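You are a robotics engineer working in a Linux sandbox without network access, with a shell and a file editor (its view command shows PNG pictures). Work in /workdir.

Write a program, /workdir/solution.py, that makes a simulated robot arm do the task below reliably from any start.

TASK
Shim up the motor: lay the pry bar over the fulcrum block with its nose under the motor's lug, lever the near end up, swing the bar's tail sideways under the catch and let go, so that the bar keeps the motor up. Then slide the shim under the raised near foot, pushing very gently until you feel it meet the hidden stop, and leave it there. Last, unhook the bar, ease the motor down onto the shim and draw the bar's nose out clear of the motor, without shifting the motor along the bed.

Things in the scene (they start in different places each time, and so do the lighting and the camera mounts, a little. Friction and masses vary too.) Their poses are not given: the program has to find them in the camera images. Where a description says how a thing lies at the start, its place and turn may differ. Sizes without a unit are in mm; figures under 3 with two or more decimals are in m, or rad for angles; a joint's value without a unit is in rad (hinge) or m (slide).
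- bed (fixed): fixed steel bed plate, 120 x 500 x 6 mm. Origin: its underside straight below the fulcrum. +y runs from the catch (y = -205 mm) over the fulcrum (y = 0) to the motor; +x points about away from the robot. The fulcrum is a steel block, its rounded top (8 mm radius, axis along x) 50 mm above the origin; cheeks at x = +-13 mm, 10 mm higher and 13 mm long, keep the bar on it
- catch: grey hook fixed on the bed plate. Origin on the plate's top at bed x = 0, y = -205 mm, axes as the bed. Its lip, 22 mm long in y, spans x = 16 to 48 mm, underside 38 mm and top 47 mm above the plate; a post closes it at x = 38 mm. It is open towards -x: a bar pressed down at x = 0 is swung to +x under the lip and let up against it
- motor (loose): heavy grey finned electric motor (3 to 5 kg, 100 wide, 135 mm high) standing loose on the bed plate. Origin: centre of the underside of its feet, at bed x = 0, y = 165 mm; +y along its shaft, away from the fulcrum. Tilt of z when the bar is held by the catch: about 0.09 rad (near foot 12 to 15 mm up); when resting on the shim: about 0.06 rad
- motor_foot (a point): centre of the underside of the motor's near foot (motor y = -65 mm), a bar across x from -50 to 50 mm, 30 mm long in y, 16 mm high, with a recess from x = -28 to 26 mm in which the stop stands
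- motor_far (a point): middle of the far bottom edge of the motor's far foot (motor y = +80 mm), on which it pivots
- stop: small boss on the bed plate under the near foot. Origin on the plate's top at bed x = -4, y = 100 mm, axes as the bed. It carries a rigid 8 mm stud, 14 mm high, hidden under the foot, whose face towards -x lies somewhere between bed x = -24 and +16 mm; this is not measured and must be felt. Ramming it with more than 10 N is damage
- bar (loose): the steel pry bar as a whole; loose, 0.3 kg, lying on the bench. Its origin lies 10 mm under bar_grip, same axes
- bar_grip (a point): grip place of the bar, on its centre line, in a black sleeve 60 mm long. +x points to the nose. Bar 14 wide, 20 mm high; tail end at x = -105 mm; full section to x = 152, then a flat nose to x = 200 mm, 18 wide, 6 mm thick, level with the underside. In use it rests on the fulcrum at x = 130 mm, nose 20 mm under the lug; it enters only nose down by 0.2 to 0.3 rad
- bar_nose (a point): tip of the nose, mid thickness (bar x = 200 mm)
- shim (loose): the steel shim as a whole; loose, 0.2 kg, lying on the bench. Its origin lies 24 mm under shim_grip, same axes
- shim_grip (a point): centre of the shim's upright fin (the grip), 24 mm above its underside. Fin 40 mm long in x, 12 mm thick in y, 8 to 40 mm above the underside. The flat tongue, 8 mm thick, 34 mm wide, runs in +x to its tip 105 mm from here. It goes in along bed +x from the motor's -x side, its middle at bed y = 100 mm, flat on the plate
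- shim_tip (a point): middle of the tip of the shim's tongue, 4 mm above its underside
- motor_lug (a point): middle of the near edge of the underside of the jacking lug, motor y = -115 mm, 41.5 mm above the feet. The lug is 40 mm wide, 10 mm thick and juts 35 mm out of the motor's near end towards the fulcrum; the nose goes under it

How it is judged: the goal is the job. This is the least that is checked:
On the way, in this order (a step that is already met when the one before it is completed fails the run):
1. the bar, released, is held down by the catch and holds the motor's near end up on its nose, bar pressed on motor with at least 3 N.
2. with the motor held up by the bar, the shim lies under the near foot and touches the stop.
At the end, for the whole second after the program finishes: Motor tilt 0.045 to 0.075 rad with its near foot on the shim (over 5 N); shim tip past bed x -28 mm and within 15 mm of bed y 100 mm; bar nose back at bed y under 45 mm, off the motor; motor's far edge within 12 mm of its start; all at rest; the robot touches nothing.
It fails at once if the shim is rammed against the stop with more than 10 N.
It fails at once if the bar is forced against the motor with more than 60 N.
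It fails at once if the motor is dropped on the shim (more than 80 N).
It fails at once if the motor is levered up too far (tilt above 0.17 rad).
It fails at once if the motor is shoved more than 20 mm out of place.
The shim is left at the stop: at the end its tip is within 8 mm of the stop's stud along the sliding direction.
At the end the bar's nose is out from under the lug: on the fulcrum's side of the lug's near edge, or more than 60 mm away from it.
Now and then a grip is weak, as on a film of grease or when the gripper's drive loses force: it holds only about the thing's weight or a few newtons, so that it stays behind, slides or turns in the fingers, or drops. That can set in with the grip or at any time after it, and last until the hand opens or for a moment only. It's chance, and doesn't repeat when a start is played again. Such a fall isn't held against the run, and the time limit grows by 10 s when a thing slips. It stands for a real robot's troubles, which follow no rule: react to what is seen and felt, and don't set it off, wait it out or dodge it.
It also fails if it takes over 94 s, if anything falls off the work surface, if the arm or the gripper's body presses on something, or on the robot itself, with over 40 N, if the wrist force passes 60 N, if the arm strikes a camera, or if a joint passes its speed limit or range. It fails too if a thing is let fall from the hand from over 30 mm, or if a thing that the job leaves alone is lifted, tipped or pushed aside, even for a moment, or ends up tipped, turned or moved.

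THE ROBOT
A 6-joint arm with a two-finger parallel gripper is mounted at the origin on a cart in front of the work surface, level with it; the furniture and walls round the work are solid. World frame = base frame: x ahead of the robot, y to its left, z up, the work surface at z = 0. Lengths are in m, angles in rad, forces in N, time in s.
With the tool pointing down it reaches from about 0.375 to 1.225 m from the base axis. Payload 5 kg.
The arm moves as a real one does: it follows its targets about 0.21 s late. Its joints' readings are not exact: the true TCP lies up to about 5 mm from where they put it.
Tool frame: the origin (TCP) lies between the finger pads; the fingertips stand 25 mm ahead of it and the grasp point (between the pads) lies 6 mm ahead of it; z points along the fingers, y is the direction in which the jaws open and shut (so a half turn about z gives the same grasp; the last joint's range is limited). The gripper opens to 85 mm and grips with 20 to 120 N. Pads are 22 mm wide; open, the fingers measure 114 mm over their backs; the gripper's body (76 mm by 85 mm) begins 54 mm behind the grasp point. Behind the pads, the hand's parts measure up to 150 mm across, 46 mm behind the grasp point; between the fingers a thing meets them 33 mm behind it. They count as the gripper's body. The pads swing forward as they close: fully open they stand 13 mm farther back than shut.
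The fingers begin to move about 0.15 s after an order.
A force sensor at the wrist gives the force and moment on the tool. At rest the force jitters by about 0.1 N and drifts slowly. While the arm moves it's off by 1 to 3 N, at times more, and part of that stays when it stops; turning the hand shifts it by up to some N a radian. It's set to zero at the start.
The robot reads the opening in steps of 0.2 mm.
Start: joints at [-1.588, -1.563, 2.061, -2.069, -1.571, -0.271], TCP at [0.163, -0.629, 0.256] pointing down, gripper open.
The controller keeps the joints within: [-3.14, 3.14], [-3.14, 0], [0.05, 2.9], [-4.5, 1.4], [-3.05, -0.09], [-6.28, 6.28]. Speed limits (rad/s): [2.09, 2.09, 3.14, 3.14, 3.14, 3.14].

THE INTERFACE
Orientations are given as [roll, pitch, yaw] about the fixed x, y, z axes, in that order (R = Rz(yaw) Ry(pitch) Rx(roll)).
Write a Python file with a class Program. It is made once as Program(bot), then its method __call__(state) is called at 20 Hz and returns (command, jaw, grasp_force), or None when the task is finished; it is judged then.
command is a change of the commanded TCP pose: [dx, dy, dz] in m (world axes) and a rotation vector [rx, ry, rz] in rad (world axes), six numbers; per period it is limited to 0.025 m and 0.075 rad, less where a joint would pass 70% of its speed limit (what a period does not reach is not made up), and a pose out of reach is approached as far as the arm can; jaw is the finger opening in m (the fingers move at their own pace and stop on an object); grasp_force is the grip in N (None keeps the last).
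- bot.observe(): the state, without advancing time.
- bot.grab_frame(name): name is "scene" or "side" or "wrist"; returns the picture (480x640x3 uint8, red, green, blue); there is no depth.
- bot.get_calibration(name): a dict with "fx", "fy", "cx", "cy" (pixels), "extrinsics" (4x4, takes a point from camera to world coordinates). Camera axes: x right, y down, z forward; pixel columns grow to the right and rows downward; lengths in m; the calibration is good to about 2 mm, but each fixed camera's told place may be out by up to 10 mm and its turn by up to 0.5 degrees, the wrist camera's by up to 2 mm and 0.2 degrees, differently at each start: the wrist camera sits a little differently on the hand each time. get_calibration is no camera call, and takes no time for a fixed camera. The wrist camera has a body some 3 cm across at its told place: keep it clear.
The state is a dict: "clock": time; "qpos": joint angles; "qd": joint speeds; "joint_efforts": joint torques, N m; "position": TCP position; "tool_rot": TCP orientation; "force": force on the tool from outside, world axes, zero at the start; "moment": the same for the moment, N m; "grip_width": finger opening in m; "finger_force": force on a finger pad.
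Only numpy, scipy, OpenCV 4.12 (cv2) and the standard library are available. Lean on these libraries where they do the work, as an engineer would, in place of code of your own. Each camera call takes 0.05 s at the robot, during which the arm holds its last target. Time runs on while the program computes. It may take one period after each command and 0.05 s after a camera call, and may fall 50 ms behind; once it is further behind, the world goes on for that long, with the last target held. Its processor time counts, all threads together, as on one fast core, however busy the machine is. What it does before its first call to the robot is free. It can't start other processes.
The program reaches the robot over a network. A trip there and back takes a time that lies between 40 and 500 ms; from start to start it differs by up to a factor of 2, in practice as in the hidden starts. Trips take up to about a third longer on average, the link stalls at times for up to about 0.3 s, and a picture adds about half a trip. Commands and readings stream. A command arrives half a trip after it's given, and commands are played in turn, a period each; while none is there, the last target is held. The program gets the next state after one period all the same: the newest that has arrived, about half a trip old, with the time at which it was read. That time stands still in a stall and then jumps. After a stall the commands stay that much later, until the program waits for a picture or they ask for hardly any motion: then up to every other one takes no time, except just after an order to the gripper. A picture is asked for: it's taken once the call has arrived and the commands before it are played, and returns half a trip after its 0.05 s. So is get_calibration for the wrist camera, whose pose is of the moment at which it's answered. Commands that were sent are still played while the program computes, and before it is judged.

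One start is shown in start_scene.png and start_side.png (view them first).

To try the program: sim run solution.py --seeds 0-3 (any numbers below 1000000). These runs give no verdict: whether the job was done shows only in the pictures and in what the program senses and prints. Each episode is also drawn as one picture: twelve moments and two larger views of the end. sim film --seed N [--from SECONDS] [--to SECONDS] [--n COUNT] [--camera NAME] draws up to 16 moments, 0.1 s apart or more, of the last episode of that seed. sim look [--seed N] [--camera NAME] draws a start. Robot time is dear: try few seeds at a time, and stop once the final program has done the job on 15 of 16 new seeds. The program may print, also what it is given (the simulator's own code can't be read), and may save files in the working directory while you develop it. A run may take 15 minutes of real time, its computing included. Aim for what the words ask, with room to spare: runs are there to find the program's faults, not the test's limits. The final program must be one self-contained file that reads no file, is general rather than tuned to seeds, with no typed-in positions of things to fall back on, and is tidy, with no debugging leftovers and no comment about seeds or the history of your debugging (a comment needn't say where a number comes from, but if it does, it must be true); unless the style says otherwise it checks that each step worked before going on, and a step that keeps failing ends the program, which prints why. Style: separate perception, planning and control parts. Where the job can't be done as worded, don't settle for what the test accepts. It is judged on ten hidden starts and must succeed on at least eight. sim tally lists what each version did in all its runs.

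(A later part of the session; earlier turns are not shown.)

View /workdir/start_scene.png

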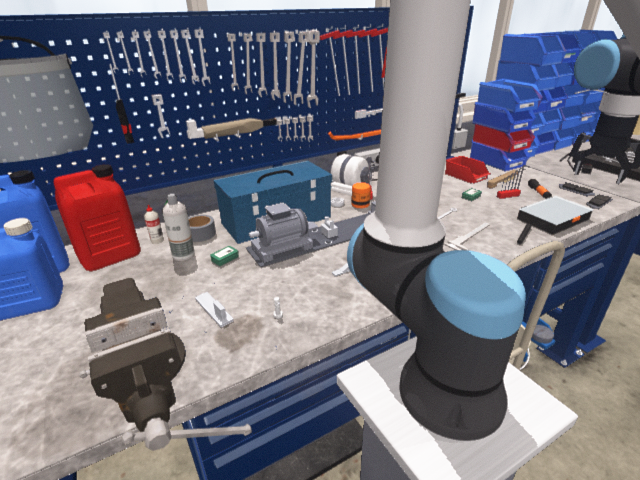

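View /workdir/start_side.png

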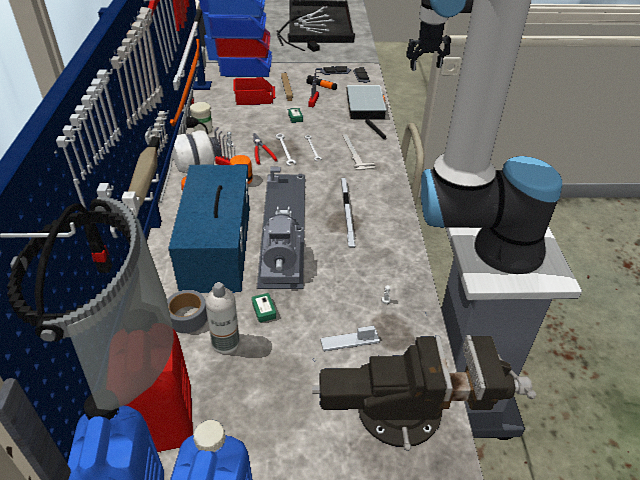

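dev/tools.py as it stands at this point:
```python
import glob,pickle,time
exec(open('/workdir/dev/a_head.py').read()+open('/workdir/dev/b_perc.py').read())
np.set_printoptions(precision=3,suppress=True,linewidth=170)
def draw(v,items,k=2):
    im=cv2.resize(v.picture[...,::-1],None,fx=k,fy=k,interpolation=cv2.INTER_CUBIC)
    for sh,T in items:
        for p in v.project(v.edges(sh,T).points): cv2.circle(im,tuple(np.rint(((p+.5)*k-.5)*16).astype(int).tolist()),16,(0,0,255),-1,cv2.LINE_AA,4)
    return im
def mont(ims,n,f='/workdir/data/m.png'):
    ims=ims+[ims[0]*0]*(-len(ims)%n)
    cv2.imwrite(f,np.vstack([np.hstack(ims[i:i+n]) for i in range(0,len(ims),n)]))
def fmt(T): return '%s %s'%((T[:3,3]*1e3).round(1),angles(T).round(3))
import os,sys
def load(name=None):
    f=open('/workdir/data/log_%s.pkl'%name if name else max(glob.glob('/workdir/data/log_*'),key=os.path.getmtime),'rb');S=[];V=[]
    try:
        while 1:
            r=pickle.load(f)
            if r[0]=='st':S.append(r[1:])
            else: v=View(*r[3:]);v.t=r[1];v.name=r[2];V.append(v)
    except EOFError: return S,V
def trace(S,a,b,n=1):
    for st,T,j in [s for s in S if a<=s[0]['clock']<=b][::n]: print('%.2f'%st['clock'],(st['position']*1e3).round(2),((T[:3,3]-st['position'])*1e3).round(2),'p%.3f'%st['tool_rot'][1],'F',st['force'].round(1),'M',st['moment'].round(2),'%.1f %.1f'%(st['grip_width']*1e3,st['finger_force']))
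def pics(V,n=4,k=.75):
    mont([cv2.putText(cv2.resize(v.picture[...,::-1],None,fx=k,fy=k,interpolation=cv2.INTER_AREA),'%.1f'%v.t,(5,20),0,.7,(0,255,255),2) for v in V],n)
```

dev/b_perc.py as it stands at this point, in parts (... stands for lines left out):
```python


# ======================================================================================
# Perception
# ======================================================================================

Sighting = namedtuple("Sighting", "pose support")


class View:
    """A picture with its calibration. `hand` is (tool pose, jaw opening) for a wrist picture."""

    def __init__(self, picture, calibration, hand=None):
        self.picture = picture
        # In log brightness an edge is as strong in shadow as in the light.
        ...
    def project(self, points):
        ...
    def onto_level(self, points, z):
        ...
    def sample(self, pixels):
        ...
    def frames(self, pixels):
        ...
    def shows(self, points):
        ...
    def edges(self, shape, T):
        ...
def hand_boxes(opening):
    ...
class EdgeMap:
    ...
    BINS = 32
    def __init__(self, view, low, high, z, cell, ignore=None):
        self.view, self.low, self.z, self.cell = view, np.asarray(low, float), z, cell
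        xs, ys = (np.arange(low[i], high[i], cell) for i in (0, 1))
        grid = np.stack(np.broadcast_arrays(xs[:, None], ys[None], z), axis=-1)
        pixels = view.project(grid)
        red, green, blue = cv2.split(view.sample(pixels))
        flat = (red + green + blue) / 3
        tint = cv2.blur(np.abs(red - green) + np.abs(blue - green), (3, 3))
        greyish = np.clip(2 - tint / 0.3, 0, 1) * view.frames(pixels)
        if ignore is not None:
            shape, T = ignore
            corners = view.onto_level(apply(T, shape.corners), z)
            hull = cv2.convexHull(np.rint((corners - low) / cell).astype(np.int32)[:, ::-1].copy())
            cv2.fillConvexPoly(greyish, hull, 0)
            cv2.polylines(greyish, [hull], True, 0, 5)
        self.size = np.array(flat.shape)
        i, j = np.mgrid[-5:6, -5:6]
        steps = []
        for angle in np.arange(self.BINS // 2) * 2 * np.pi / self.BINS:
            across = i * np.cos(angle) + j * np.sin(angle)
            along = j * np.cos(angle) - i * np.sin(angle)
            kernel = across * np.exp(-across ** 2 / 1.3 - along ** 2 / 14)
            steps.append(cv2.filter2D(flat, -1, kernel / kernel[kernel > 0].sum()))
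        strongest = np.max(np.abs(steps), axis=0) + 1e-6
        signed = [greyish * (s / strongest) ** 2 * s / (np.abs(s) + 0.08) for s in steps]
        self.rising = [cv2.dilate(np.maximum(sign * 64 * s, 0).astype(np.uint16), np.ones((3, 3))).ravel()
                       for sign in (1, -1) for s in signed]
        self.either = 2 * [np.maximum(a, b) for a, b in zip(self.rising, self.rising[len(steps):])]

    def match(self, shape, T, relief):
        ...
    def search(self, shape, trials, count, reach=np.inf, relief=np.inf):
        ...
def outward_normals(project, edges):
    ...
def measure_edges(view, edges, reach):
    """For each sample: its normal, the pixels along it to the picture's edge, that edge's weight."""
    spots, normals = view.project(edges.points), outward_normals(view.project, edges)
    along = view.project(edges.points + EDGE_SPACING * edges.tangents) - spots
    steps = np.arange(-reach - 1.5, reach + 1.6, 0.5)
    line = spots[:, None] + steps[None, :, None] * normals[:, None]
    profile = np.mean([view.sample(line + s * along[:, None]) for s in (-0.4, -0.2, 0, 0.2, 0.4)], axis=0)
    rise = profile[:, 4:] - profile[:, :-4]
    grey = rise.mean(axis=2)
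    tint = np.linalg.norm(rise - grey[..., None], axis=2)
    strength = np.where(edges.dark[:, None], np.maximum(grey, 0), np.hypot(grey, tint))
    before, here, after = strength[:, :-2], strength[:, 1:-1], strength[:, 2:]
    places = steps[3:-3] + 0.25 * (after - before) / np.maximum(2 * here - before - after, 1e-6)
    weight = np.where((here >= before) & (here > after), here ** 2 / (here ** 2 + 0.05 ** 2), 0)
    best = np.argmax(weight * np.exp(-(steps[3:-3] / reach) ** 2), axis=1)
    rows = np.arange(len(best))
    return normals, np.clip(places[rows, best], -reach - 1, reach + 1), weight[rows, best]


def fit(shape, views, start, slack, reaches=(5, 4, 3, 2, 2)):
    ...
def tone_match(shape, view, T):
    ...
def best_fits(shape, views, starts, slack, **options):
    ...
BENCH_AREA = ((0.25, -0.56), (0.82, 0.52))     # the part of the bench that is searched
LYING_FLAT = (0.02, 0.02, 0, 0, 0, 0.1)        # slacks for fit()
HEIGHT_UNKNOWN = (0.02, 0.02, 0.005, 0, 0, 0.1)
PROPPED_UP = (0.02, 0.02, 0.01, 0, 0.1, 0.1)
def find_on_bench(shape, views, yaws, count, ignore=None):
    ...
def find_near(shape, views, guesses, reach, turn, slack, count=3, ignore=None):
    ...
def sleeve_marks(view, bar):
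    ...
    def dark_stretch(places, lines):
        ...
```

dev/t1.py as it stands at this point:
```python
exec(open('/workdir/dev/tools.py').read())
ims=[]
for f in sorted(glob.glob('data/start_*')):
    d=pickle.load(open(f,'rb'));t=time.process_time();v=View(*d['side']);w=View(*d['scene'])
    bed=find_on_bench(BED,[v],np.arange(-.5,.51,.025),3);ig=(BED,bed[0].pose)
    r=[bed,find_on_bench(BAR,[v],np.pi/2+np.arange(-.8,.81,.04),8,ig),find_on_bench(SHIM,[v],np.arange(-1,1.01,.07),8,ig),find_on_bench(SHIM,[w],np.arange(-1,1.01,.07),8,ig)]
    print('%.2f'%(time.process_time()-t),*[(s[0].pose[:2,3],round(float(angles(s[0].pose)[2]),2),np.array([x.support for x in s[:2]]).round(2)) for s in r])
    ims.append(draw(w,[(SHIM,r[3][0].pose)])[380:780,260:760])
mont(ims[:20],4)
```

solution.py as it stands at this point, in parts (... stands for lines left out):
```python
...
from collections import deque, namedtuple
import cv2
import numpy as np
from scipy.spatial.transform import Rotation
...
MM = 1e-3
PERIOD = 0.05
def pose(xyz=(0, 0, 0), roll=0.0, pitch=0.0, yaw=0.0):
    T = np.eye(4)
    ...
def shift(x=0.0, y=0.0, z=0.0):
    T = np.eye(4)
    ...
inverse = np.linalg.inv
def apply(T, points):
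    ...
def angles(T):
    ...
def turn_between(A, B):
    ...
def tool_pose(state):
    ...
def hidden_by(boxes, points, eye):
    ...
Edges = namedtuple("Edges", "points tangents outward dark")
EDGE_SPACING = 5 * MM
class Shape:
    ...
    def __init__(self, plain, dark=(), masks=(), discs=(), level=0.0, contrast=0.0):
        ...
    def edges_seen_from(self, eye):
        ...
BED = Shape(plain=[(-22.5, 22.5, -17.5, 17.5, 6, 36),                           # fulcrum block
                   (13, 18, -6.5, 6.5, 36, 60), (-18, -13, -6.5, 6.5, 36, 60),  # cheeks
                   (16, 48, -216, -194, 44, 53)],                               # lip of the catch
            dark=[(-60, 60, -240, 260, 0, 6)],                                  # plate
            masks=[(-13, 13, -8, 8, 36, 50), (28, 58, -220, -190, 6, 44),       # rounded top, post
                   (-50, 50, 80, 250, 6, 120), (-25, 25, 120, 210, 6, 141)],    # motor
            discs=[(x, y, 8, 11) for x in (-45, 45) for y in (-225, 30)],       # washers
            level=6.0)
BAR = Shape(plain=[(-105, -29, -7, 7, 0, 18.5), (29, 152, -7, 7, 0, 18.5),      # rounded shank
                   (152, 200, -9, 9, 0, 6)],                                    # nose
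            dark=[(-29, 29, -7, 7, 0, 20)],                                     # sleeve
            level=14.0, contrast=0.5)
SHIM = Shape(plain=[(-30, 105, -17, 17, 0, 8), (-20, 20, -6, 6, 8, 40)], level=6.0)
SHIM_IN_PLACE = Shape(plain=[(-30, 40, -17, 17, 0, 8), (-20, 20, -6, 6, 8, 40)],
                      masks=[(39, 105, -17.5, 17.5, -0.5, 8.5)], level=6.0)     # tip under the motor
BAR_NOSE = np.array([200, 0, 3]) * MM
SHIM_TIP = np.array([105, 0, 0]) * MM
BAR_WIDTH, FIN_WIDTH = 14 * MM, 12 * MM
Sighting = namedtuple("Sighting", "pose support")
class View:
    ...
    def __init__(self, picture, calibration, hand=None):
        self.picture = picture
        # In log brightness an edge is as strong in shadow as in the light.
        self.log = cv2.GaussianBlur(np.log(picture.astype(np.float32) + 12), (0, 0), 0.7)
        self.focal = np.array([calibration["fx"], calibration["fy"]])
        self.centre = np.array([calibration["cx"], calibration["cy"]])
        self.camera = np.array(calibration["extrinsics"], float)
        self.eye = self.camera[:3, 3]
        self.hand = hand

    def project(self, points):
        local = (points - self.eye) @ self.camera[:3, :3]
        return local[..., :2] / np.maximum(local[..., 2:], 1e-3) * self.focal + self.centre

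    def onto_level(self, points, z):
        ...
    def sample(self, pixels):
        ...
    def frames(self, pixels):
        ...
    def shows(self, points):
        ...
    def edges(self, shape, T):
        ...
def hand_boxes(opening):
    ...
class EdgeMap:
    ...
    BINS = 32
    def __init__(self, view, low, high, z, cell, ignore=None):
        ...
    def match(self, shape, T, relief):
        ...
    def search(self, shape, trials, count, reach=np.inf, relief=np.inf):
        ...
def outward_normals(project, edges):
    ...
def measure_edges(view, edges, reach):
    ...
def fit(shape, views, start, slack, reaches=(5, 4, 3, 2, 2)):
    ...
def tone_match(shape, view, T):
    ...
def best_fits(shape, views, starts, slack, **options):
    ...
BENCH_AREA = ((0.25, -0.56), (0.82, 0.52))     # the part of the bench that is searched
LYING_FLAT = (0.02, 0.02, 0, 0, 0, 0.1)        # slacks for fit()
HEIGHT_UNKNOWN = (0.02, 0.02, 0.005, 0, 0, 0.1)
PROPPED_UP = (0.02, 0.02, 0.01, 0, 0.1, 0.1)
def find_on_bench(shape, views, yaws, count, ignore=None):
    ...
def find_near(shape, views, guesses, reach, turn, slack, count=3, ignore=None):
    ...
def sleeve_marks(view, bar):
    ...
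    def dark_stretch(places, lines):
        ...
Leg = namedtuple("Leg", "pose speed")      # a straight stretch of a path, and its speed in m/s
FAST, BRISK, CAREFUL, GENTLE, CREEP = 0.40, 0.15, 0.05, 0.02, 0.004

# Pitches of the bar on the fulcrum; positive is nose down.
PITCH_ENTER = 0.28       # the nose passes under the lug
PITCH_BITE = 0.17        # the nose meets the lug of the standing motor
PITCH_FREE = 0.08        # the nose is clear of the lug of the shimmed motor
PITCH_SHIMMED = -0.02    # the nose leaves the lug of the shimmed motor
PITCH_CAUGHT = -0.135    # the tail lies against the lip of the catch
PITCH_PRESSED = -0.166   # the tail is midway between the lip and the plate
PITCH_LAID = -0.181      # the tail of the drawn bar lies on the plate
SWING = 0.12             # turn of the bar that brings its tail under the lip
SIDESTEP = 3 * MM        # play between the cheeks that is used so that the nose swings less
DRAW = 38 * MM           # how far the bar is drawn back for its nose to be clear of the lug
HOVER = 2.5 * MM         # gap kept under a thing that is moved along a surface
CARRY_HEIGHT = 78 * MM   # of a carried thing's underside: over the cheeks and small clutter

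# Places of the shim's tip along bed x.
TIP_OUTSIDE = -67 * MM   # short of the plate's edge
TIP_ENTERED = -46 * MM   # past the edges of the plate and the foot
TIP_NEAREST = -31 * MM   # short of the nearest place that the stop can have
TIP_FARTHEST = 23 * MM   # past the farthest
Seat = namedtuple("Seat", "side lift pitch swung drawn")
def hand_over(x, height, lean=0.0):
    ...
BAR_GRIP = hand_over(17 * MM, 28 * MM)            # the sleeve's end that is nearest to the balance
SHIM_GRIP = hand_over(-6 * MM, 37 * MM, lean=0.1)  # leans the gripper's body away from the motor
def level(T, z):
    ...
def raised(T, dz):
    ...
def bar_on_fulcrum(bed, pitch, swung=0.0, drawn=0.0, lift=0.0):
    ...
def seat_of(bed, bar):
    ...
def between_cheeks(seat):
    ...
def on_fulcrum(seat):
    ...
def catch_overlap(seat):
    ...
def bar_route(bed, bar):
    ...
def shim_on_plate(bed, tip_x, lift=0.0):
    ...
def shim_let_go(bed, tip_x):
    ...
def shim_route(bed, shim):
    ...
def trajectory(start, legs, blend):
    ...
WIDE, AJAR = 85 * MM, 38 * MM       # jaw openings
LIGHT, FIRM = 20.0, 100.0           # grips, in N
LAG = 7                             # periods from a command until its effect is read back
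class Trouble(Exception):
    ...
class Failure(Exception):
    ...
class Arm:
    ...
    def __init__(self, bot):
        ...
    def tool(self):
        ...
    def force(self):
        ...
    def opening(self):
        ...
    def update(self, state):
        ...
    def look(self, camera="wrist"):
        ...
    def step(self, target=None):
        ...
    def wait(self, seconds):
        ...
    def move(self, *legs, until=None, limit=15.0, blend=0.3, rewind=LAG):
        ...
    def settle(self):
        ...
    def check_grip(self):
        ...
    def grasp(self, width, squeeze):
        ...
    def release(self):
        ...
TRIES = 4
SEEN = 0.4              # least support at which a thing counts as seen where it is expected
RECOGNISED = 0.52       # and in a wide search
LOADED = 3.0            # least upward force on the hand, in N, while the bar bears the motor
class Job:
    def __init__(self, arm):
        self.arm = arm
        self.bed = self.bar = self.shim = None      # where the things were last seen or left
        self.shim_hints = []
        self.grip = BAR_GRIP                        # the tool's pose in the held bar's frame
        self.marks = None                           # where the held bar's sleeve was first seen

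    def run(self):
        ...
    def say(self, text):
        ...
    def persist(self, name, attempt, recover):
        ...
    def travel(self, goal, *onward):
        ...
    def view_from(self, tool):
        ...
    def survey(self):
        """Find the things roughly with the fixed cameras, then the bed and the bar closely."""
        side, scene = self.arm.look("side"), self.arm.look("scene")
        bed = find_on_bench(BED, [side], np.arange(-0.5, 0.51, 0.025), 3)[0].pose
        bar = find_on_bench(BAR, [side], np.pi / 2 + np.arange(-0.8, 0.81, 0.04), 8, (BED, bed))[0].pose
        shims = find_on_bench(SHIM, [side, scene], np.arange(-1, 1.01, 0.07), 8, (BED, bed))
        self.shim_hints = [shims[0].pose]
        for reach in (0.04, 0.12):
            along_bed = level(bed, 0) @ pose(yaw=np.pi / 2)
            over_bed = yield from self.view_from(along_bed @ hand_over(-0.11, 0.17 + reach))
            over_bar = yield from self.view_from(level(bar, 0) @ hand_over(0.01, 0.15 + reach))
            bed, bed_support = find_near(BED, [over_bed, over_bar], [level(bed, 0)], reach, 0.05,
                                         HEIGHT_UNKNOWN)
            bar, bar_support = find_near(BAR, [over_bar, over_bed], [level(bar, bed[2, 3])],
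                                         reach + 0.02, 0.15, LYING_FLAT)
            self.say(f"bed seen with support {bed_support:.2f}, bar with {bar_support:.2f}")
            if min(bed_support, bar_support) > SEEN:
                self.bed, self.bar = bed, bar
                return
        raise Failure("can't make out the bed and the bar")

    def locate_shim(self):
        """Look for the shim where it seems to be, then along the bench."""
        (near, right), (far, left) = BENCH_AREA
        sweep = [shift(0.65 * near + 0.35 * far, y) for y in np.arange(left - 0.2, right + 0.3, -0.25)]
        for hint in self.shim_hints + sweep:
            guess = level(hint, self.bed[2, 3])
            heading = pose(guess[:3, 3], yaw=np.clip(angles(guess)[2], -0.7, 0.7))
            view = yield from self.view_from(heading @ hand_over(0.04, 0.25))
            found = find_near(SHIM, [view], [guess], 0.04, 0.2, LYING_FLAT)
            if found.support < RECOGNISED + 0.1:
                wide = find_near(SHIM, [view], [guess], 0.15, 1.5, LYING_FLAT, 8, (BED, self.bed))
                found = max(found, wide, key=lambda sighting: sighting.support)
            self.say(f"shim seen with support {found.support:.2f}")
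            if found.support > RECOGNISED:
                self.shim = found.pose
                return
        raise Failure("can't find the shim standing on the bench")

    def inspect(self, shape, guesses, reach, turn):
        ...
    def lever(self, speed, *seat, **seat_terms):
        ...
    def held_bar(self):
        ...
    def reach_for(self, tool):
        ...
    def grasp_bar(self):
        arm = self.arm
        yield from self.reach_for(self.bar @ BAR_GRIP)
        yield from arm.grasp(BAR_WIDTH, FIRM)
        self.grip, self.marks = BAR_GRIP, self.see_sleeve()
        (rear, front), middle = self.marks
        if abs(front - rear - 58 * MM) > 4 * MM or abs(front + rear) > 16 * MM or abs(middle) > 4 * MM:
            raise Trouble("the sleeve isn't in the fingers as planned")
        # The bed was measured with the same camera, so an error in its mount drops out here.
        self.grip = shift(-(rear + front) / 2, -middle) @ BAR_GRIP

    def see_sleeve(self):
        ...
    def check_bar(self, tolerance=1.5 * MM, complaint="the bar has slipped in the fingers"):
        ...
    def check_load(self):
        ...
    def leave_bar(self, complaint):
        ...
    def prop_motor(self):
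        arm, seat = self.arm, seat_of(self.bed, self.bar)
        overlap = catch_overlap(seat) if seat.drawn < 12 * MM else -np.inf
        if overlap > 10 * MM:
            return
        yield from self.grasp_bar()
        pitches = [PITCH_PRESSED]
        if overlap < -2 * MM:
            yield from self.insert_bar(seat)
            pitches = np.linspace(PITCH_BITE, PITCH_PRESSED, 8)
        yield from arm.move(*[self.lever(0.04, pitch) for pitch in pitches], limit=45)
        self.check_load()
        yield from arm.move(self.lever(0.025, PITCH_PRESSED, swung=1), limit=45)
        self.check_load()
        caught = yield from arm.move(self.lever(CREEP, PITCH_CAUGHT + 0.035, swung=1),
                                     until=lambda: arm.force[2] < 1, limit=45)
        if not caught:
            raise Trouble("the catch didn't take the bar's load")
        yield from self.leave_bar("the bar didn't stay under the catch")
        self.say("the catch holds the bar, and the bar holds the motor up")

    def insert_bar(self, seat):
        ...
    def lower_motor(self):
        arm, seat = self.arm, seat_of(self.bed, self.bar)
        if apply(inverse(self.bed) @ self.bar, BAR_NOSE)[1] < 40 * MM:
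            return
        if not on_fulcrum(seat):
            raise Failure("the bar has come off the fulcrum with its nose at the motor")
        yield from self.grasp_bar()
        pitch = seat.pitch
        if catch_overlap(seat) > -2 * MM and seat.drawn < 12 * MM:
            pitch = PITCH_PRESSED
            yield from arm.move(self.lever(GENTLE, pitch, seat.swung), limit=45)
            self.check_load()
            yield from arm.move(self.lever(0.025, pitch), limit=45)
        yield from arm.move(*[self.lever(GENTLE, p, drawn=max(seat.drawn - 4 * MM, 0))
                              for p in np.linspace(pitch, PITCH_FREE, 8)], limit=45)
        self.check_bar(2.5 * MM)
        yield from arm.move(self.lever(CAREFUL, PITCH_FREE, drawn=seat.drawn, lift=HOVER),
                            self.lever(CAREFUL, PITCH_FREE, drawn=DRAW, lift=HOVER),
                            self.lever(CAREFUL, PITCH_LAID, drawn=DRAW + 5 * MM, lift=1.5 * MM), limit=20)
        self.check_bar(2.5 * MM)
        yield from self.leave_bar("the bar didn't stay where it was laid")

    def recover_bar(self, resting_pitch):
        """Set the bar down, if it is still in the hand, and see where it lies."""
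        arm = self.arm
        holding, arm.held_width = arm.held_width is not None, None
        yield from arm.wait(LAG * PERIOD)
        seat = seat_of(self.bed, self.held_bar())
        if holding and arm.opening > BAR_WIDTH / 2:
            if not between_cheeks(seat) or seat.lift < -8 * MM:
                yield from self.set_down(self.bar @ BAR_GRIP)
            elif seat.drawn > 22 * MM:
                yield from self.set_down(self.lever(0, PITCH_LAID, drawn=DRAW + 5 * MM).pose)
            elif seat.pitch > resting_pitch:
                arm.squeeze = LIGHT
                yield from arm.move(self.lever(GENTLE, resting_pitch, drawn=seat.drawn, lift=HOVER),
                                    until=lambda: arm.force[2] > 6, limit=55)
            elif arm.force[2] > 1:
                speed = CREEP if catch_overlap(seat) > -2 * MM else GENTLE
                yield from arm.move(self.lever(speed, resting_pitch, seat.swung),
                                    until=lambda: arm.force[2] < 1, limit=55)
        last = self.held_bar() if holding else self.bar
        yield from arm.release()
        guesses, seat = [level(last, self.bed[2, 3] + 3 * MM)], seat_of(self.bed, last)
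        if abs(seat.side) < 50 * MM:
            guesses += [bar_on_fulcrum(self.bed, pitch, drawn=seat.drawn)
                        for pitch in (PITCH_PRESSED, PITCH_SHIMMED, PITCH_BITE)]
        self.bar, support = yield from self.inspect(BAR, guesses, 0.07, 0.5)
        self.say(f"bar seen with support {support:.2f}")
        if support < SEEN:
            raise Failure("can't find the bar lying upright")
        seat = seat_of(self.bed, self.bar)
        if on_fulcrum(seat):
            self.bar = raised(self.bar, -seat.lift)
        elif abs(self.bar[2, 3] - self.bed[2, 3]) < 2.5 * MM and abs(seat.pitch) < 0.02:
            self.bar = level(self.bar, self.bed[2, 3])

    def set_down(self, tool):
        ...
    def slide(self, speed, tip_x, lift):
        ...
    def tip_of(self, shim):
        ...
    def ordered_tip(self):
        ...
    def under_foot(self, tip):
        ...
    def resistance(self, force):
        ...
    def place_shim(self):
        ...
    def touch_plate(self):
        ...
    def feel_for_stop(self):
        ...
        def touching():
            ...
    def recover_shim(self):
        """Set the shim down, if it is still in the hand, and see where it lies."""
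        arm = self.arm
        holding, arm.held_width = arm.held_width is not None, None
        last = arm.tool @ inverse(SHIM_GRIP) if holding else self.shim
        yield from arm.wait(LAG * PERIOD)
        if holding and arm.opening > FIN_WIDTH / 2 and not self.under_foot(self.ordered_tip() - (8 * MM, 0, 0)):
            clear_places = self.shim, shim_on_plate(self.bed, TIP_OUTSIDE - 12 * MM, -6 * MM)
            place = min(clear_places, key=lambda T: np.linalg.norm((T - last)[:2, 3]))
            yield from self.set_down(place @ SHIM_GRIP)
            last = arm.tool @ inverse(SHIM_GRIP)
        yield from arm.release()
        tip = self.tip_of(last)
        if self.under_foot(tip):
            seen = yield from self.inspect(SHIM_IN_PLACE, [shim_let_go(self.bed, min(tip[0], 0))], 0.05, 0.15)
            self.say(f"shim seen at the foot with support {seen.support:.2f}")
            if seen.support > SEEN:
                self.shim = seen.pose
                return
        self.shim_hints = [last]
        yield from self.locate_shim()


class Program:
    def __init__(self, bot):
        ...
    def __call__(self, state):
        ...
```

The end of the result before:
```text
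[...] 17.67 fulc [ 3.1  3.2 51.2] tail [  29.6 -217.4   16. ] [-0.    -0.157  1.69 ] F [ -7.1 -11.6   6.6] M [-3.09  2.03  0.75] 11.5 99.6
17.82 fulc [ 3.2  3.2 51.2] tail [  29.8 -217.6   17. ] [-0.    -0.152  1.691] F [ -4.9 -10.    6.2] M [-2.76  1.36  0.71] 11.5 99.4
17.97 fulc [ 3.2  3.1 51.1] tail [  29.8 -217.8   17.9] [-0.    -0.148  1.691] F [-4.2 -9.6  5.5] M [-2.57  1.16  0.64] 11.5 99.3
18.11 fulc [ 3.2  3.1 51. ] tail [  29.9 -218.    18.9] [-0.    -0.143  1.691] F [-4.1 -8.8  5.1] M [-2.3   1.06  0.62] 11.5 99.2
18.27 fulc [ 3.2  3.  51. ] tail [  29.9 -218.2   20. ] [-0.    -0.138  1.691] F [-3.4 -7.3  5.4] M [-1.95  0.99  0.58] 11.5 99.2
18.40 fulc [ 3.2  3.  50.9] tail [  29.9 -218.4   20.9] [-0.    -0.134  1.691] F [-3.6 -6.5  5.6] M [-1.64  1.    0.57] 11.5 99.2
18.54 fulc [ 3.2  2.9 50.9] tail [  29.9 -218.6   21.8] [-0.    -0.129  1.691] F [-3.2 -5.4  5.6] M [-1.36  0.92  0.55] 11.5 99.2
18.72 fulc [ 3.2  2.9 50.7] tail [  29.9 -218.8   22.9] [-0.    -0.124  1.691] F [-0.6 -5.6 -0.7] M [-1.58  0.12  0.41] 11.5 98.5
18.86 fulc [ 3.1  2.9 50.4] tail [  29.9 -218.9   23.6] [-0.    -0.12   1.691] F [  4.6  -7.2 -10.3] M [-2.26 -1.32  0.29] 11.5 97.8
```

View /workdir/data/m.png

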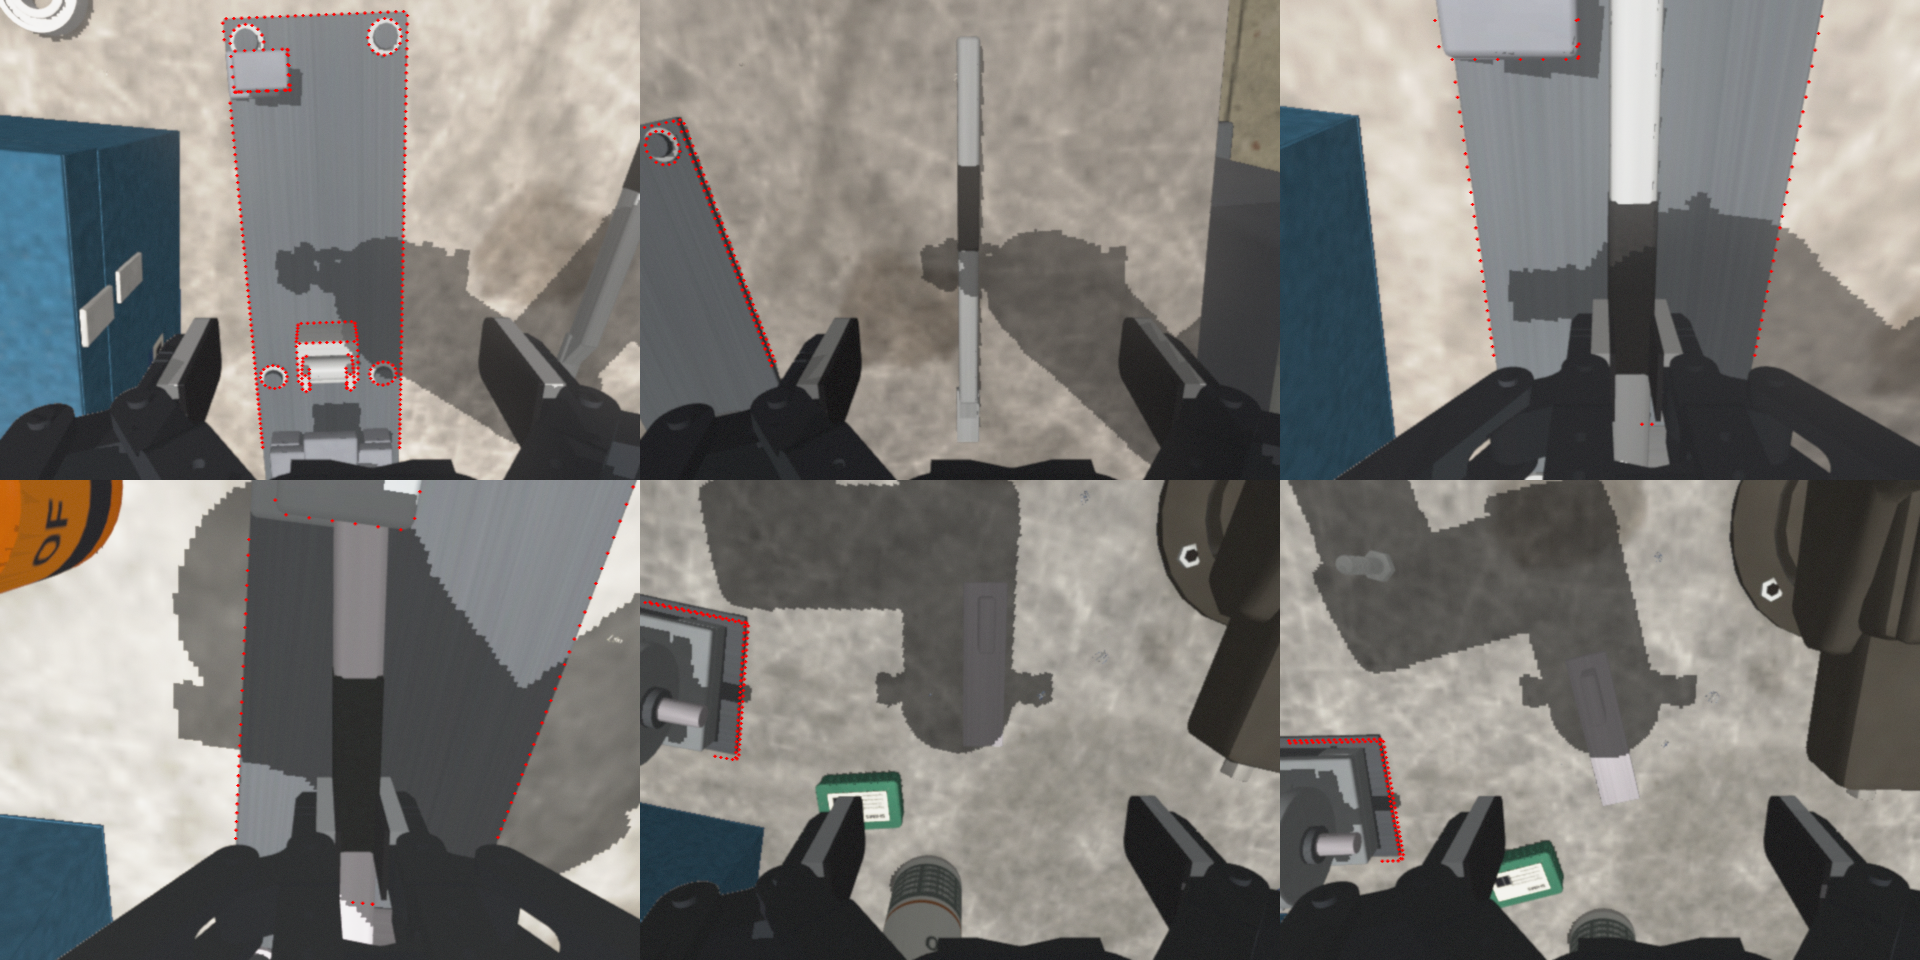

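```bash
cd /workdir; cp data/log_5623885.pkl data/log_shadow.pkl; python3 - <<'E'
s=open('dev/b_perc.py').read()
s=s.replace("tint = np.linalg.norm(rise - grey[..., None], axis=2)","tint = TINT_GAIN * np.linalg.norm(rise - grey[..., None], axis=2)")
s=s.replace('''"pose support")
''','''"pose support")
TINT_GAIN = 2.5     # steel may be just as bright as the bench, but it differs a little in colour
''')
s=s.replace("flat = (red + green + blue) / 3","flat = cv2.merge([(red + green + blue) / 3, TINT_GAIN * (red - blue) / 2 ** 0.5,\n                          TINT_GAIN * (red + blue - 2 * green) / 6 ** 0.5])")
s=s.replace("np.array(flat.shape)","np.array(red.shape)")
s=s.replace("            steps.append(cv2.filter2D(flat, -1, kernel / kernel[kernel > 0].sum()))","""            grey, *tints = cv2.split(cv2.filter2D(flat, -1, kernel / kernel[kernel > 0].sum()))
            steps.append(np.copysign(cv2.magnitude(grey, cv2.magnitude(*tints)), grey))""")
open('dev/b_perc.py','w').write(s)
E
cat > dev/t4.py <<'E'
exec(open('dev/t3.py').read())
for g in (1,2.5,4):
  TINT_GAIN=g;print(g)
  for n in ('shadow','5867434','5693900','good1'):
    S,V=load(n)
    for v in V:
        if v.name=='wrist' and abs(angles(v.hand[0])[2])>2.3 and v.hand[0][2,3]>.2:
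            G=level(v.hand[0]@inverse(hand_over(.04,.25)),0);t=time.process_time()
            a=find_near(SHIM,[v],[G],.04,.2,LYING_FLAT);b=find_near(SHIM,[v],[G],.15,1.5,LYING_FLAT,8);c=find_near(SHIM,[v],[G@shift(0,-.09)],.04,.2,LYING_FLAT)
            print(n,fmt(a.pose),'%.2f'%a.support,fmt(b.pose),'%.2f  false %.2f'%(b.support,c.support),'%.2f'%(time.process_time()-t))
for n in ('5867434','5693900'):
    S,V=load(n);t=np.array([s[0]['clock'] for s in S]);print(len(t)*.05,(np.diff(t)==0).sum()*.05,t[-1],len(V))
    mv=[np.abs(a[1]-b[1]).max()>0 for a,b in zip(S,S[1:])];print('moving',sum(mv)*.05,[round(t[i],1) for i in range(5,len(mv)) if mv[i] and not any(mv[i-5:i])])
E
python3 dev/t4.py | sed 's/np.float64//g';python3 dev/t1.py | sed 's/array//g;s/[()]//g'
```

```text
1
shadow [505.  304.5  -0. ] [-0.     0.     0.225] 0.49 [601.2 249.9  -0. ] [-0.     0.     0.051] 0.17  false 0.17 0.47
shadow [442.9 346.1   0. ] [ 0.    -0.    -0.063] 0.14 [481.1 226.    0. ] [ 0.    -0.    -1.306] 0.37  false 0.21 0.41
shadow [462.1  31.4   0. ] [-0.    -0.    -0.034] 0.14 [584.8  39.9  -0. ] [ 0.    -0.    -1.515] 0.46  false 0.19 0.41
shadow [ 448.6 -180.    -0. ] [0.    0.    0.076] 0.16 [566.  -27.5  -0. ] [-0.    -0.     1.546] 0.38  false 0.12 0.38
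5867434 [451.5 331.3  -0. ] [-0.     0.    -0.032] 0.69 [451.5 331.3  -0. ] [-0.     0.    -0.032] 0.69  false 0.26 0.44
5693900 [513.8 285.6  -0. ] [0.    0.    0.363] 0.61 [513.8 285.6  -0. ] [0.    0.    0.364] 0.61  false 0.15 0.61
good1 [419.  371.9  -0. ] [0.    0.    0.448] 0.76 [419.  371.9  -0. ] [0.    0.    0.448] 0.76  false 0.16 0.63
2.5
shadow [505.  304.2   0. ] [0.    0.    0.229] 0.59 [418.3 440.   -0. ] [ 0.    -0.     0.839] 0.26  false 0.17 0.58
shadow [442.9 345.9   0. ] [ 0.    -0.    -0.061] 0.15 [481.1 226.1   0. ] [ 0.    -0.    -1.306] 0.38  false 0.21 0.50
shadow [461.4  35.3   0. ] [-0.    -0.     0.004] 0.18 [563.8  18.2   0. ] [ 0.    -0.    -1.516] 0.41  false 0.20 0.51
shadow [ 448.8 -179.8   -0. ] [0.    0.    0.074] 0.18 [565.8 -27.6  -0. ] [-0.    -0.     1.545] 0.39  false 0.12 0.45
5867434 [451.5 331.3  -0. ] [-0.    -0.    -0.032] 0.75 [451.5 331.3  -0. ] [-0.    -0.    -0.032] 0.75  false 0.26 0.50
5693900 [513.6 285.6  -0. ] [0.    0.    0.365] 0.74 [513.6 285.6  -0. ] [0.    0.    0.365] 0.74  false 0.36 0.41
good1 [419.  371.9  -0. ] [0.    0.    0.448] 0.78 [419. 372.  -0.] [0.    0.    0.447] 0.78  false 0.18 0.43
4
shadow [505.  304.2   0. ] [ 0.    -0.     0.229] 0.66 [505.  304.2   0. ] [-0.    -0.     0.229] 0.66  false 0.19 0.47
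shadow [442.6 344.9   0. ] [-0.     0.    -0.046] 0.17 [505.3 303.8   0. ] [ 0.    -0.     0.227] 0.66  false 0.21 0.51
shadow [461.4  35.4   0. ] [-0.    -0.     0.002] 0.22 [563.8  18.2   0. ] [ 0.    -0.    -1.516] 0.43  false 0.21 0.56
shadow [ 448.1 -167.9   -0. ] [0.    0.    0.063] 0.24 [565.8 -27.8  -0. ] [-0.    -0.     1.544] 0.40  false 0.15 0.46
5867434 [451.5 331.3  -0. ] [-0.    -0.    -0.031] 0.79 [451.5 331.3  -0. ] [-0.    -0.    -0.031] 0.79  false 0.27 0.67
5693900 [513.6 285.6  -0. ] [0.    0.    0.366] 0.80 [513.6 285.6  -0. ] [0.    0.    0.366] 0.80  false 0.35 0.52
good1 [419.  371.9  -0. ] [ 0.    -0.     0.448] 0.80 [419.  371.9  -0. ] [ 0.    -0.     0.448] 0.80  false 0.21 0.47
64.05 1.5 68.4583 18
moving 47.800000000000004 [(3.3), (4.7), (7.1), (7.7), (8.7), (10.7), (12.8), (15.0), (16.4), (19.2), (20.6), (23.1), (25.4), (25.8), (26.6), (29.2), (31.0), (32.9), (34.6), (37.8), (44.1), (50.7), (53.8), (55.0), (58.9), (59.5), (60.6), (62.0), (64.1), (67.2)]
58.35 1.3 61.7583 18
moving 42.550000000000004 [(3.1), (4.7), (7.0), (7.6), (8.5), (10.4), (12.5), (14.7), (16.2), (18.6), (19.8), (22.1), (24.3), (24.7), (28.1), (31.5), (33.0), (34.1), (37.6), (43.8), (46.9), (48.3), (48.9), (52.1), (52.7), (53.7), (55.1), (56.6), (57.5), (60.5)]
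0.78 [ 0.613, -0.152], 0.02, [0.87, 0.76] [ 0.434, -0.186], 1.49, [0.86, 0.76] [0.507, 0.296], 0.23, [0.88, 0.36] [0.507, 0.305], 0.24, [0.81, 0.32]
0.70 [ 0.6  , -0.132], -0.13, [0.86, 0.71] [ 0.459, -0.18 ], 1.8, [0.88, 0.75] [0.45 , 0.374], 0.03, [0.43, 0.33] [0.415, 0.363], 0.44, [0.81, 0.45]
1.03 [ 0.585, -0.128], -0.05, [0.75, 0.65] [ 0.454, -0.234], 1.68, [0.67, 0.56] [0.467, 0.28 ], -0.37, [0.86, 0.53] [0.467, 0.26 ], -0.37, [0.67, 0.67]
0.66 [ 0.566, -0.081], -0.13, [0.91, 0.78] [ 0.404, -0.194], 1.33, [0.8 , 0.72] [0.512, 0.327], 0.21, [0.82, 0.46] [0.496, 0.319], -0.11, [0.47, 0.42]
0.72 [ 0.621, -0.06 ], -0.07, [0.9 , 0.77] [ 0.508, -0.182], 1.61, [0.78, 0.71] [0.445, 0.247], -0.08, [0.85, 0.6 ] [0.43 , 0.243], -0.1, [0.74, 0.43]
0.76 [ 0.575, -0.127], -0.04, [0.89, 0.78] [ 0.425, -0.246], 1.45, [0.84, 0.7 ] [0.448, 0.249], 0.28, [0.86, 0.41] [0.459, 0.246], 0.29, [0.79, 0.38]
0.83 [ 0.601, -0.082], -0.11, [0.71, 0.61] [ 0.406, -0.202], 1.37, [0.86, 0.49] [0.458, 0.355], 0.22, [0.87, 0.59] [0.454, 0.34 ], 0.2, [0.82, 0.46]
0.68 [ 0.627, -0.103], 0.04, [0.88, 0.72] [ 0.477, -0.244], 1.68, [0.76, 0.13] [0.418, 0.239], -0.14, [0.74, 0.67] [0.402, 0.243], -0.16, [0.62, 0.54]
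0.67 [ 0.616, -0.136], -0.11, [0.86, 0.74] [ 0.462, -0.171], 1.69, [0.78, 0.71] [0.515, 0.286], 0.37, [0.86, 0.44] [0.513, 0.286], 0.37, [0.82, 0.4 ]
0.69 [ 0.622, -0.171], -0.13, [0.83, 0.69] [ 0.462, -0.222], 1.3, [0.77, 0.21] [0.468, 0.265], -0.14, [0.69, 0.47] [ 0.474, -0.072], -0.68, [0.52, 0.42]
0.98 [ 0.592, -0.106], -0.04, [0.85, 0.74] [ 0.442, -0.223], 1.64, [0.82, 0.73] [0.505, 0.241], 0.06, [0.91, 0.29] [0.516, 0.259], 0.05, [0.81, 0.33]
0.98 [ 0.614, -0.044], -0.12, [0.77, 0.68] [ 0.48 , -0.231], 1.88, [0.81, 0.69] [0.481, 0.277], 0.32, [0.86, 0.38] [0.454, 0.281], 0.33, [0.83, 0.39]
0.84 [ 0.616, -0.099], -0.1, [0.88, 0.74] [ 0.476, -0.185], 1.66, [0.59, 0.51] [0.457, 0.23 ], -0.32, [0.75, 0.5 ] [0.452, 0.229], -0.33, [0.79, 0.48]
0.76 [ 0.618, -0.076], 0.06, [0.85, 0.74] [ 0.427, -0.235], 1.54, [0.77, 0.75] [0.444, 0.274], -0.09, [0.61, 0.52] [0.351, 0.414], 0.0, [0.48, 0.37]
0.97 [ 0.621, -0.117], -0.1, [0.88, 0.75] [ 0.488, -0.172], 1.66, [0.61, 0.49] [0.412, 0.306], 0.24, [0.87, 0.48] [0.417, 0.293], 0.23, [0.8 , 0.49]
0.95 [ 0.586, -0.153], -0.12, [0.78, 0.74] [ 0.377, -0.233], 1.21, [0.79, 0.63] [0.446, 0.441], -0.08, [0.48, 0.3 ] [0.489, 0.356], 0.33, [0.76, 0.28]
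1.03 [ 0.614, -0.034], 0.08, [0.5 , 0.42] [ 0.399, -0.208], 1.49, [0.84, 0.73] [0.511, 0.298], -0.25, [0.9 , 0.36] [0.618, 0.437], 0.1, [0.43, 0.35]
1.16 [ 0.625, -0.069], 0.08, [0.76, 0.67] [ 0.429, -0.228], 1.51, [0.8 , 0.75] [0.433, 0.312], 0.63, [0.82, 0.44] [0.425, 0.298], 0.61, [0.86, 0.47]
0.92 [ 0.611, -0.129], 0.01, [0.81, 0.69] [ 0.468, -0.259], 1.64, [0.8 , 0.61] [0.445, 0.239], -0.29, [0.75, 0.44] [0.44 , 0.234], -0.31, [0.71, 0.42]
0.93 [ 0.587, -0.14 ], -0.06, [0.88, 0.78] [ 0.45 , -0.283], 1.45, [0.79, 0.71] [0.446, 0.445], -0.06, [0.46, 0.3 ] [0.365, 0.404], 0.05, [0.42, 0.38]
0.99 [ 0.615, -0.07 ], -0.08, [0.9 , 0.77] [ 0.451, -0.199], 1.27, [0.83, 0.72] [0.506, 0.275], 0.06, [0.88, 0.3 ] [0.504, 0.271], 0.03, [0.76, 0.38]
0.96 [ 0.615, -0.116], -0.11, [0.84, 0.74] [ 0.467, -0.181], 1.63, [0.81, 0.72] [0.466, 0.343], -0.02, [0.73, 0.54] [0.44 , 0.333], -0.01, [0.63, 0.41]
1.02 [ 0.577, -0.107], -0.06, [0.86, 0.73] [ 0.454, -0.303], 1.65, [0.71, 0.55] [0.427, 0.244], 0.31, [0.86, 0.22] [0.429, 0.244], 0.31, [0.84, 0.46]
1.04 [ 0.612, -0.067], -0.07, [0.93, 0.78] [ 0.457, -0.189], 1.62, [0.8 , 0.71] [0.501, 0.246], 0.3, [0.86, 0.3 ] [0.507, 0.247], 0.28, [0.85, 0.38]
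0.98 [ 0.595, -0.076], 0.08, [0.89, 0.77] [ 0.46 , -0.251], 1.67, [0.84, 0.73] [0.415, 0.248], 0.41, [0.89, 0.46] [0.434, 0.261], 0.39, [0.76, 0.39]
1.02 [ 0.605, -0.081], -0.07, [0.85, 0.73] [ 0.469, -0.229], 1.67, [0.84, 0.71] [0.47 , 0.319], 0.12, [0.66, 0.45] [0.485, 0.296], 0.09, [0.52, 0.4 ]
1.02 [ 0.618, -0.1  ], 0.0, [0.87, 0.75] [ 0.427, -0.226], 1.47, [0.83, 0.73] [0.462, 0.308], 0.37, [0.84, 0.45] [0.449, 0.324], 0.37, [0.8 , 0.47]
0.99 [ 0.594, -0.092], -0.13, [0.89, 0.78] [ 0.446, -0.232], 1.69, [0.72, 0.59] [0.453, 0.339], -0.36, [0.89, 0.49] [0.358, 0.4  ], -0.02, [0.46, 0.43]
1.00 [ 0.643, -0.1  ], 0.1, [0.81, 0.7 ] [ 0.505, -0.239], 1.78, [0.79, 0.51] [0.504, 0.344], -0.09, [0.87, 0.6 ] [0.494, 0.352], -0.09, [0.78, 0.55]
1.00 [ 0.617, -0.178], -0.04, [0.87, 0.77] [ 0.487, -0.28 ], 1.53, [0.86, 0.82] [0.506, 0.296], 0.21, [0.89, 0.14] [0.575, 0.453], -0.04, [0.37, 0.33]
```

```bash
cd /workdir; cat > dev/ed.py <<'E'
def ed(f,*pairs):
    p='/workdir/dev/'+f+'.py';s=open(p).read()
    for a,b in zip(pairs[::2],pairs[1::2]):
        assert a in s,a
        s=s.replace(a,b)
    open(p,'w').write(s)
E
python3 - <<'E'
exec(open('/workdir/dev/ed.py').read())
ed('b_perc','TINT_GAIN = 2.5','TINT_GAIN = 3.5','''0.7)
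        self.focal''','''0.7)
        usual = np.median(self.log[::8, ::8] - self.log[::8, ::8, 1:2], axis=(0, 1))
        self.log -= usual       # white balance
        self.focal''')
ed('c_plan','-0.135 ','-0.128 ','PITCH_PRESSED = -0.166   # the tail is midway between the lip and the plate','PRESS = 0.019            # this much further down it is midway between the lip and the catch\'s base','SWING = 0.12 ','SWING = 0.118')
ed('e_job','''        self.marks = None ''','''        self.pressed = PITCH_CAUGHT - PRESS         # the pitch at which the tail is swung
        self.marks = None, 0.0''',
"self.marks = None, 0.0                          #","self.marks = None, 0.0                      #",
"reach_for(self.bar @ BAR_GRIP)","reach_for(self.bar @ shift(y=-self.marks[1]) @ BAR_GRIP)",
"[PITCH_PRESSED]","[self.pressed]","PITCH_BITE, PITCH_PRESSED, 8","PITCH_BITE, self.pressed, 8",
"        yield from arm.move(self.lever(0.025, PITCH_PRESSED, swung=1), limit=45)\n","        yield from self.swing_in()\n",
"PITCH_CAUGHT + 0.035","self.pressed + 3 * PRESS",
'''        self.say("the catch holds the bar, and the bar holds the motor up")
''','''        self.pressed = seat_of(self.bed, self.bar).pitch - PRESS
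        self.say("the catch holds the bar, and the bar holds the motor up")

    def swing_in(self):
        """Swing the tail under the lip. Blocked early, it has met the lip; blocked late, the base."""
        arm = self.arm
        friction = 8 + 0.9 * arm.force[2]
        for _ in range(3):
            blocked = yield from arm.move(self.lever(0.01, self.pressed, swung=1), limit=50, blend=0.15,
                                          until=lambda: self.resistance(arm.force) > friction)
            swung = seat_of(self.bed, self.held_bar()).swung
            if not blocked or swung > 0.88:
                return
            back = self.lever(GENTLE, self.pressed, max(swung - 0.3, 0))
            self.pressed += 0.015 if swung > 0.55 else -0.015
            yield from arm.move(back, self.lever(GENTLE, self.pressed, max(swung - 0.3, 0)), limit=55)
            self.check_load()
        raise Trouble("the tail won't go under the catch")
''',"pitch = PITCH_PRESSED","pitch = self.pressed","(PITCH_PRESSED, PITCH_SHIMMED","((PITCH_CAUGHT + PITCH_LAID) / 2, PITCH_SHIMMED",
'''        if on_fulcrum(seat):
            self.bar = raised''','''        if catch_overlap(seat) > 0 and seat.drawn < 12 * MM:
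            caught = bar_on_fulcrum(self.bed, self.pressed + PRESS, seat.swung, seat.drawn)
            self.bar = caught @ shift(y=SIDESTEP * seat.swung - seat.side)
        elif on_fulcrum(seat):
            self.bar = raised''',
'''        for hint in self.shim_hints + sweep:''','''        # The hand's shadow may hide it: the likeliest place is also looked at from the side.
        for hint, side in [(self.shim, 0), (self.shim, -0.12)] + [(spot, 0) for spot in sweep]:''',
"heading @ hand_over(0.04","heading @ shift(y=side) @ hand_over(0.04",
"        self.shim_hints = []\n","","self.shim_hints = [shims[0].pose]","self.shim = shims[0].pose","self.shim_hints = [last]","self.shim = last")
E
cat >> dev/z_log.py <<'E'
_run=Job.run
LUG=Shape([(-20,20,-195,-160,41.5,51.5)],masks=[(-50,50,-165,0,16,120)])
def run(s):
    yield from _run(s)
    if FINAL and s.arm.state['clock']<88:
        for x,y in ((-.07,-.02),(.03,-.02),(-.1,.12)): yield from s.view_from(s.bed@pose((x,y,0),yaw=np.pi/2)@hand_over(0,.2))
Job.run=run
FINAL=True
E
bash dev/mk; sim run dev/logged.py --seeds 1,3,5,6
```

```text
seed 1: ran (77.64 s, 1.02 s of it while the program computed)
  peaks (forces smoothed over 0.04 s; joint_speed as a share of its limit): {'wrist_N': 35.3, 'joint_speed': 0.48}
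  printed:
    log 5805577
      4.9 s  bed seen with support 0.79, bar with 0.61
          7.9 [-29.6  27.2] -1.1 [-2.   1.2  5.2] p0.000
          8.8 [-29.6  27.2] -1.2 [ 0.1 -0.  -3. ] p-0.000
          10.8 [-29.6  27.2] -1.2 [ 0.2  0.2 -3.1] p-0.000
          12.8 [-29.6  27.2] -1.2 [-0.   0.1 -2.8] p0.280
          14.9 [-29.6  27. ] -1.4 [  0.5 -15.9   9.1] p-0.141
          17.1 [-29.8  27.2] -1.5 [-5.4 -8.8  9.1] p-0.145
          19.2 [-30.2  26.8] -1.6 [ 0.  -0.2  0. ] p-0.124
     20.4 s  the catch holds the bar, and the bar holds the motor up
     23.2 s  shim seen with support 0.73
     30.2 s  trouble in placing the shim: the hand met an unexpected force of [-15.4  -1.   16.9] N
     33.8 s  shim seen with support 0.73
          touch [-31.   -0.    0.8] bed z 1.9
          push peak 4.0
     59.7 s  stop felt at bed x = -7.7 mm; shim's tip seen at -8.0 mm, -1.1 mm off its track, with support 0.68
          64.0 [-28.8  27.8] -1.6 [-1.4 -0.3  2.7] p-0.122
          64.9 [-28.8  27.8] -1.5 [-0.9 -8.4  8.1] p-0.138
          68.2 [-28.8  27.8] -1.4 [ 0.2  1.  -1.2] p0.078
          70.6 [-28.8  27.8] -1.4 [-0.3  0.3 -0.4] p-0.179
          71.1 [-28.6  27.8] -1.4 [ 0.1 -0.   0.2] p-0.181
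     72.3 s  done: the motor rests on the shim and the bar is clear
seed 3: ran (80.02 s, 0.85 s of it while the program computed)
  peaks (forces smoothed over 0.04 s; joint_speed as a share of its limit): {'wrist_N': 22.99, 'joint_speed': 0.57}
  printed:
    log 5623885
      4.7 s  bed seen with support 0.74, bar with 0.69
          9.3 [-31.6  25.6] 0.2 [-3.4  2.3  8.4] p0.000
          10.3 [-31.8  25.6] 0.2 [ 0.1 -0.5 -3. ] p-0.000
          12.4 [-31.8  25.6] 0.2 [ 0.3 -0.2 -3.3] p-0.000
          14.6 [-31.6  25.6] 0.2 [-0.1 -0.2 -3.1] p0.280
          17.1 [-31.8  25.4] 0.1 [ -1.6 -17.9   9.9] p-0.138
          19.4 [-31.8  25.6] -0.1 [ -6.9 -11.6   9.5] p-0.145
          21.5 [-32.8  25. ] -0.1 [ 0.  -0.2 -0.2] p-0.126
     22.7 s  the catch holds the bar, and the bar holds the motor up
     25.1 s  shim seen with support 0.65
          touch [-31.   0.   0.] bed z 0.9
          push peak 3.7
     61.1 s  stop felt at bed x = 12.3 mm; shim's tip seen at 14.8 mm, 0.9 mm off its track, with support 0.56
          65.5 [-29.2  28. ] -0.1 [-1.9 -0.   2.9] p-0.123
          66.5 [-29.2  28. ] -0.1 [ -2.4 -11.5   8. ] p-0.138
          70.1 [-29.2  28. ] 0.1 [ 0.5  1.7 -0.8] p0.077
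          72.7 [-29.2  28. ] 0.1 [ 0.2  0.5 -1.8] p-0.178
          73.3 [-29.   28.2] 0.1 [-0.   0.   0.1] p-0.181
     74.4 s  done: the motor rests on the shim and the bar is clear
seed 5: ran (74.78 s, 0.97 s of it while the program computed)
  peaks (forces smoothed over 0.04 s; joint_speed as a share of its limit): {'wrist_N': 18.83, 'joint_speed': 0.6}
  printed:
    log 5893129
      4.8 s  bed seen with support 0.74, bar with 0.62
          7.8 [-30.   26.4] 0.4 [0.3 1.6 5.3] p0.000
          8.9 [-30.   26.4] 0.5 [ 0.2 -0.  -2.6] p-0.000
          10.6 [-30.   26.4] 0.5 [ 0.3  0.2 -3.1] p-0.000
          12.7 [-30.   26.4] 0.4 [ 0.1  0.  -3. ] p0.280
          14.8 [-30.   26.4] 0.4 [ -2.6 -16.2   8.5] p-0.141
          17.2 [-30.   26.4] 0.4 [-6.1 -9.3  7.7] p-0.145
          19.0 [-30.8  26. ] 0.3 [ 0.1 -0.3  0.1] p-0.134
     20.2 s  the catch holds the bar, and the bar holds the motor up
     22.3 s  shim seen with support 0.76
          touch [-31.    0.    0.6] bed z 1.2
          push peak 3.8
     56.4 s  stop felt at bed x = 7.0 mm; shim's tip seen at 6.6 mm, 0.9 mm off its track, with support 0.74
          60.7 [-28.6  27.8] 0.3 [-1.9  0.   3. ] p-0.132
          61.7 [-28.6  27.6] 0.3 [ -4.6 -10.2   9.6] p-0.147
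          65.1 [-28.6  27.8] 0.4 [0.7 2.5 0.5] p0.078
          67.5 [-28.4  27.6] 0.4 [ 0.  -0.1 -3.1] p-0.179
          68.0 [-29.   26.8] 0.5 [ 0.1 -0.3  0.3] p-0.181
     69.4 s  done: the motor rests on the shim and the bar is clear
seed 6: ran (83.38 s, 1.02 s of it while the program computed)
  peaks (forces smoothed over 0.04 s; joint_speed as a share of its limit): {'wrist_N': 20.26, 'joint_speed': 0.6}
  printed:
    log 5640703
      4.9 s  bed seen with support 0.80, bar with 0.60
          7.8 [-17.4  39.6] 0.8 [0.2 1.5 5.7] p0.000
      7.8 s  trouble in propping the motor up: the sleeve isn't in the fingers as planned
     12.6 s  bar seen with support 0.75
          15.6 [-30.   26.8] 0.6 [-2.   2.8  9.4] p0.000
          16.7 [-30.   26.8] 0.6 [ 0.3 -0.3 -2.9] p-0.000
          18.7 [-30.   26.8] 0.6 [ 0.4 -0.2 -2.7] p-0.000
          21.1 [-30.   26.8] 0.6 [ 0.1 -0.3 -3.1] p0.280
          23.2 [-30.   26.8] 0.5 [ -1.5 -13.4   8.3] p-0.141
          25.4 [-30.2  26.8] 0.4 [-6.  -7.   8.1] p-0.145
          27.5 [-30.6  26.4] 0.4 [ 0.  -0.1  0.1] p-0.128
     28.8 s  the catch holds the bar, and the bar holds the motor up
     31.0 s  shim seen with support 0.80
          touch [-31.    0.    0.4] bed z 2.5
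          push peak 4.8
     64.9 s  stop felt at bed x = 6.6 mm; shim's tip seen at 6.1 mm, 1.0 mm off its track, with support 0.75
          69.4 [-28.8  28. ] 0.4 [-1.7  0.3  3.2] p-0.125
          70.5 [-28.8  28. ] 0.4 [-3.1 -7.3  8.5] p-0.141
          73.8 [-28.8  28. ] 0.4 [ 0.2  1.5 -0.9] p0.078
          76.2 [-28.8  27.8] 0.4 [ 0.1  0.2 -3. ] p-0.178
          76.9 [-28.8  27.6] 0.6 [-0.   0.2  0.1] p-0.181
     78.1 s  done: the motor rests on the shim and the bar is clear
seed 1 drawn, picture: /workdir/pics/film_85_1.png
seed 3 drawn, picture: /workdir/pics/film_85_3.png
seed 5 drawn, picture: /workdir/pics/film_85_5.png
seed 6 drawn, picture: /workdir/pics/film_85_6.png
4 run
```

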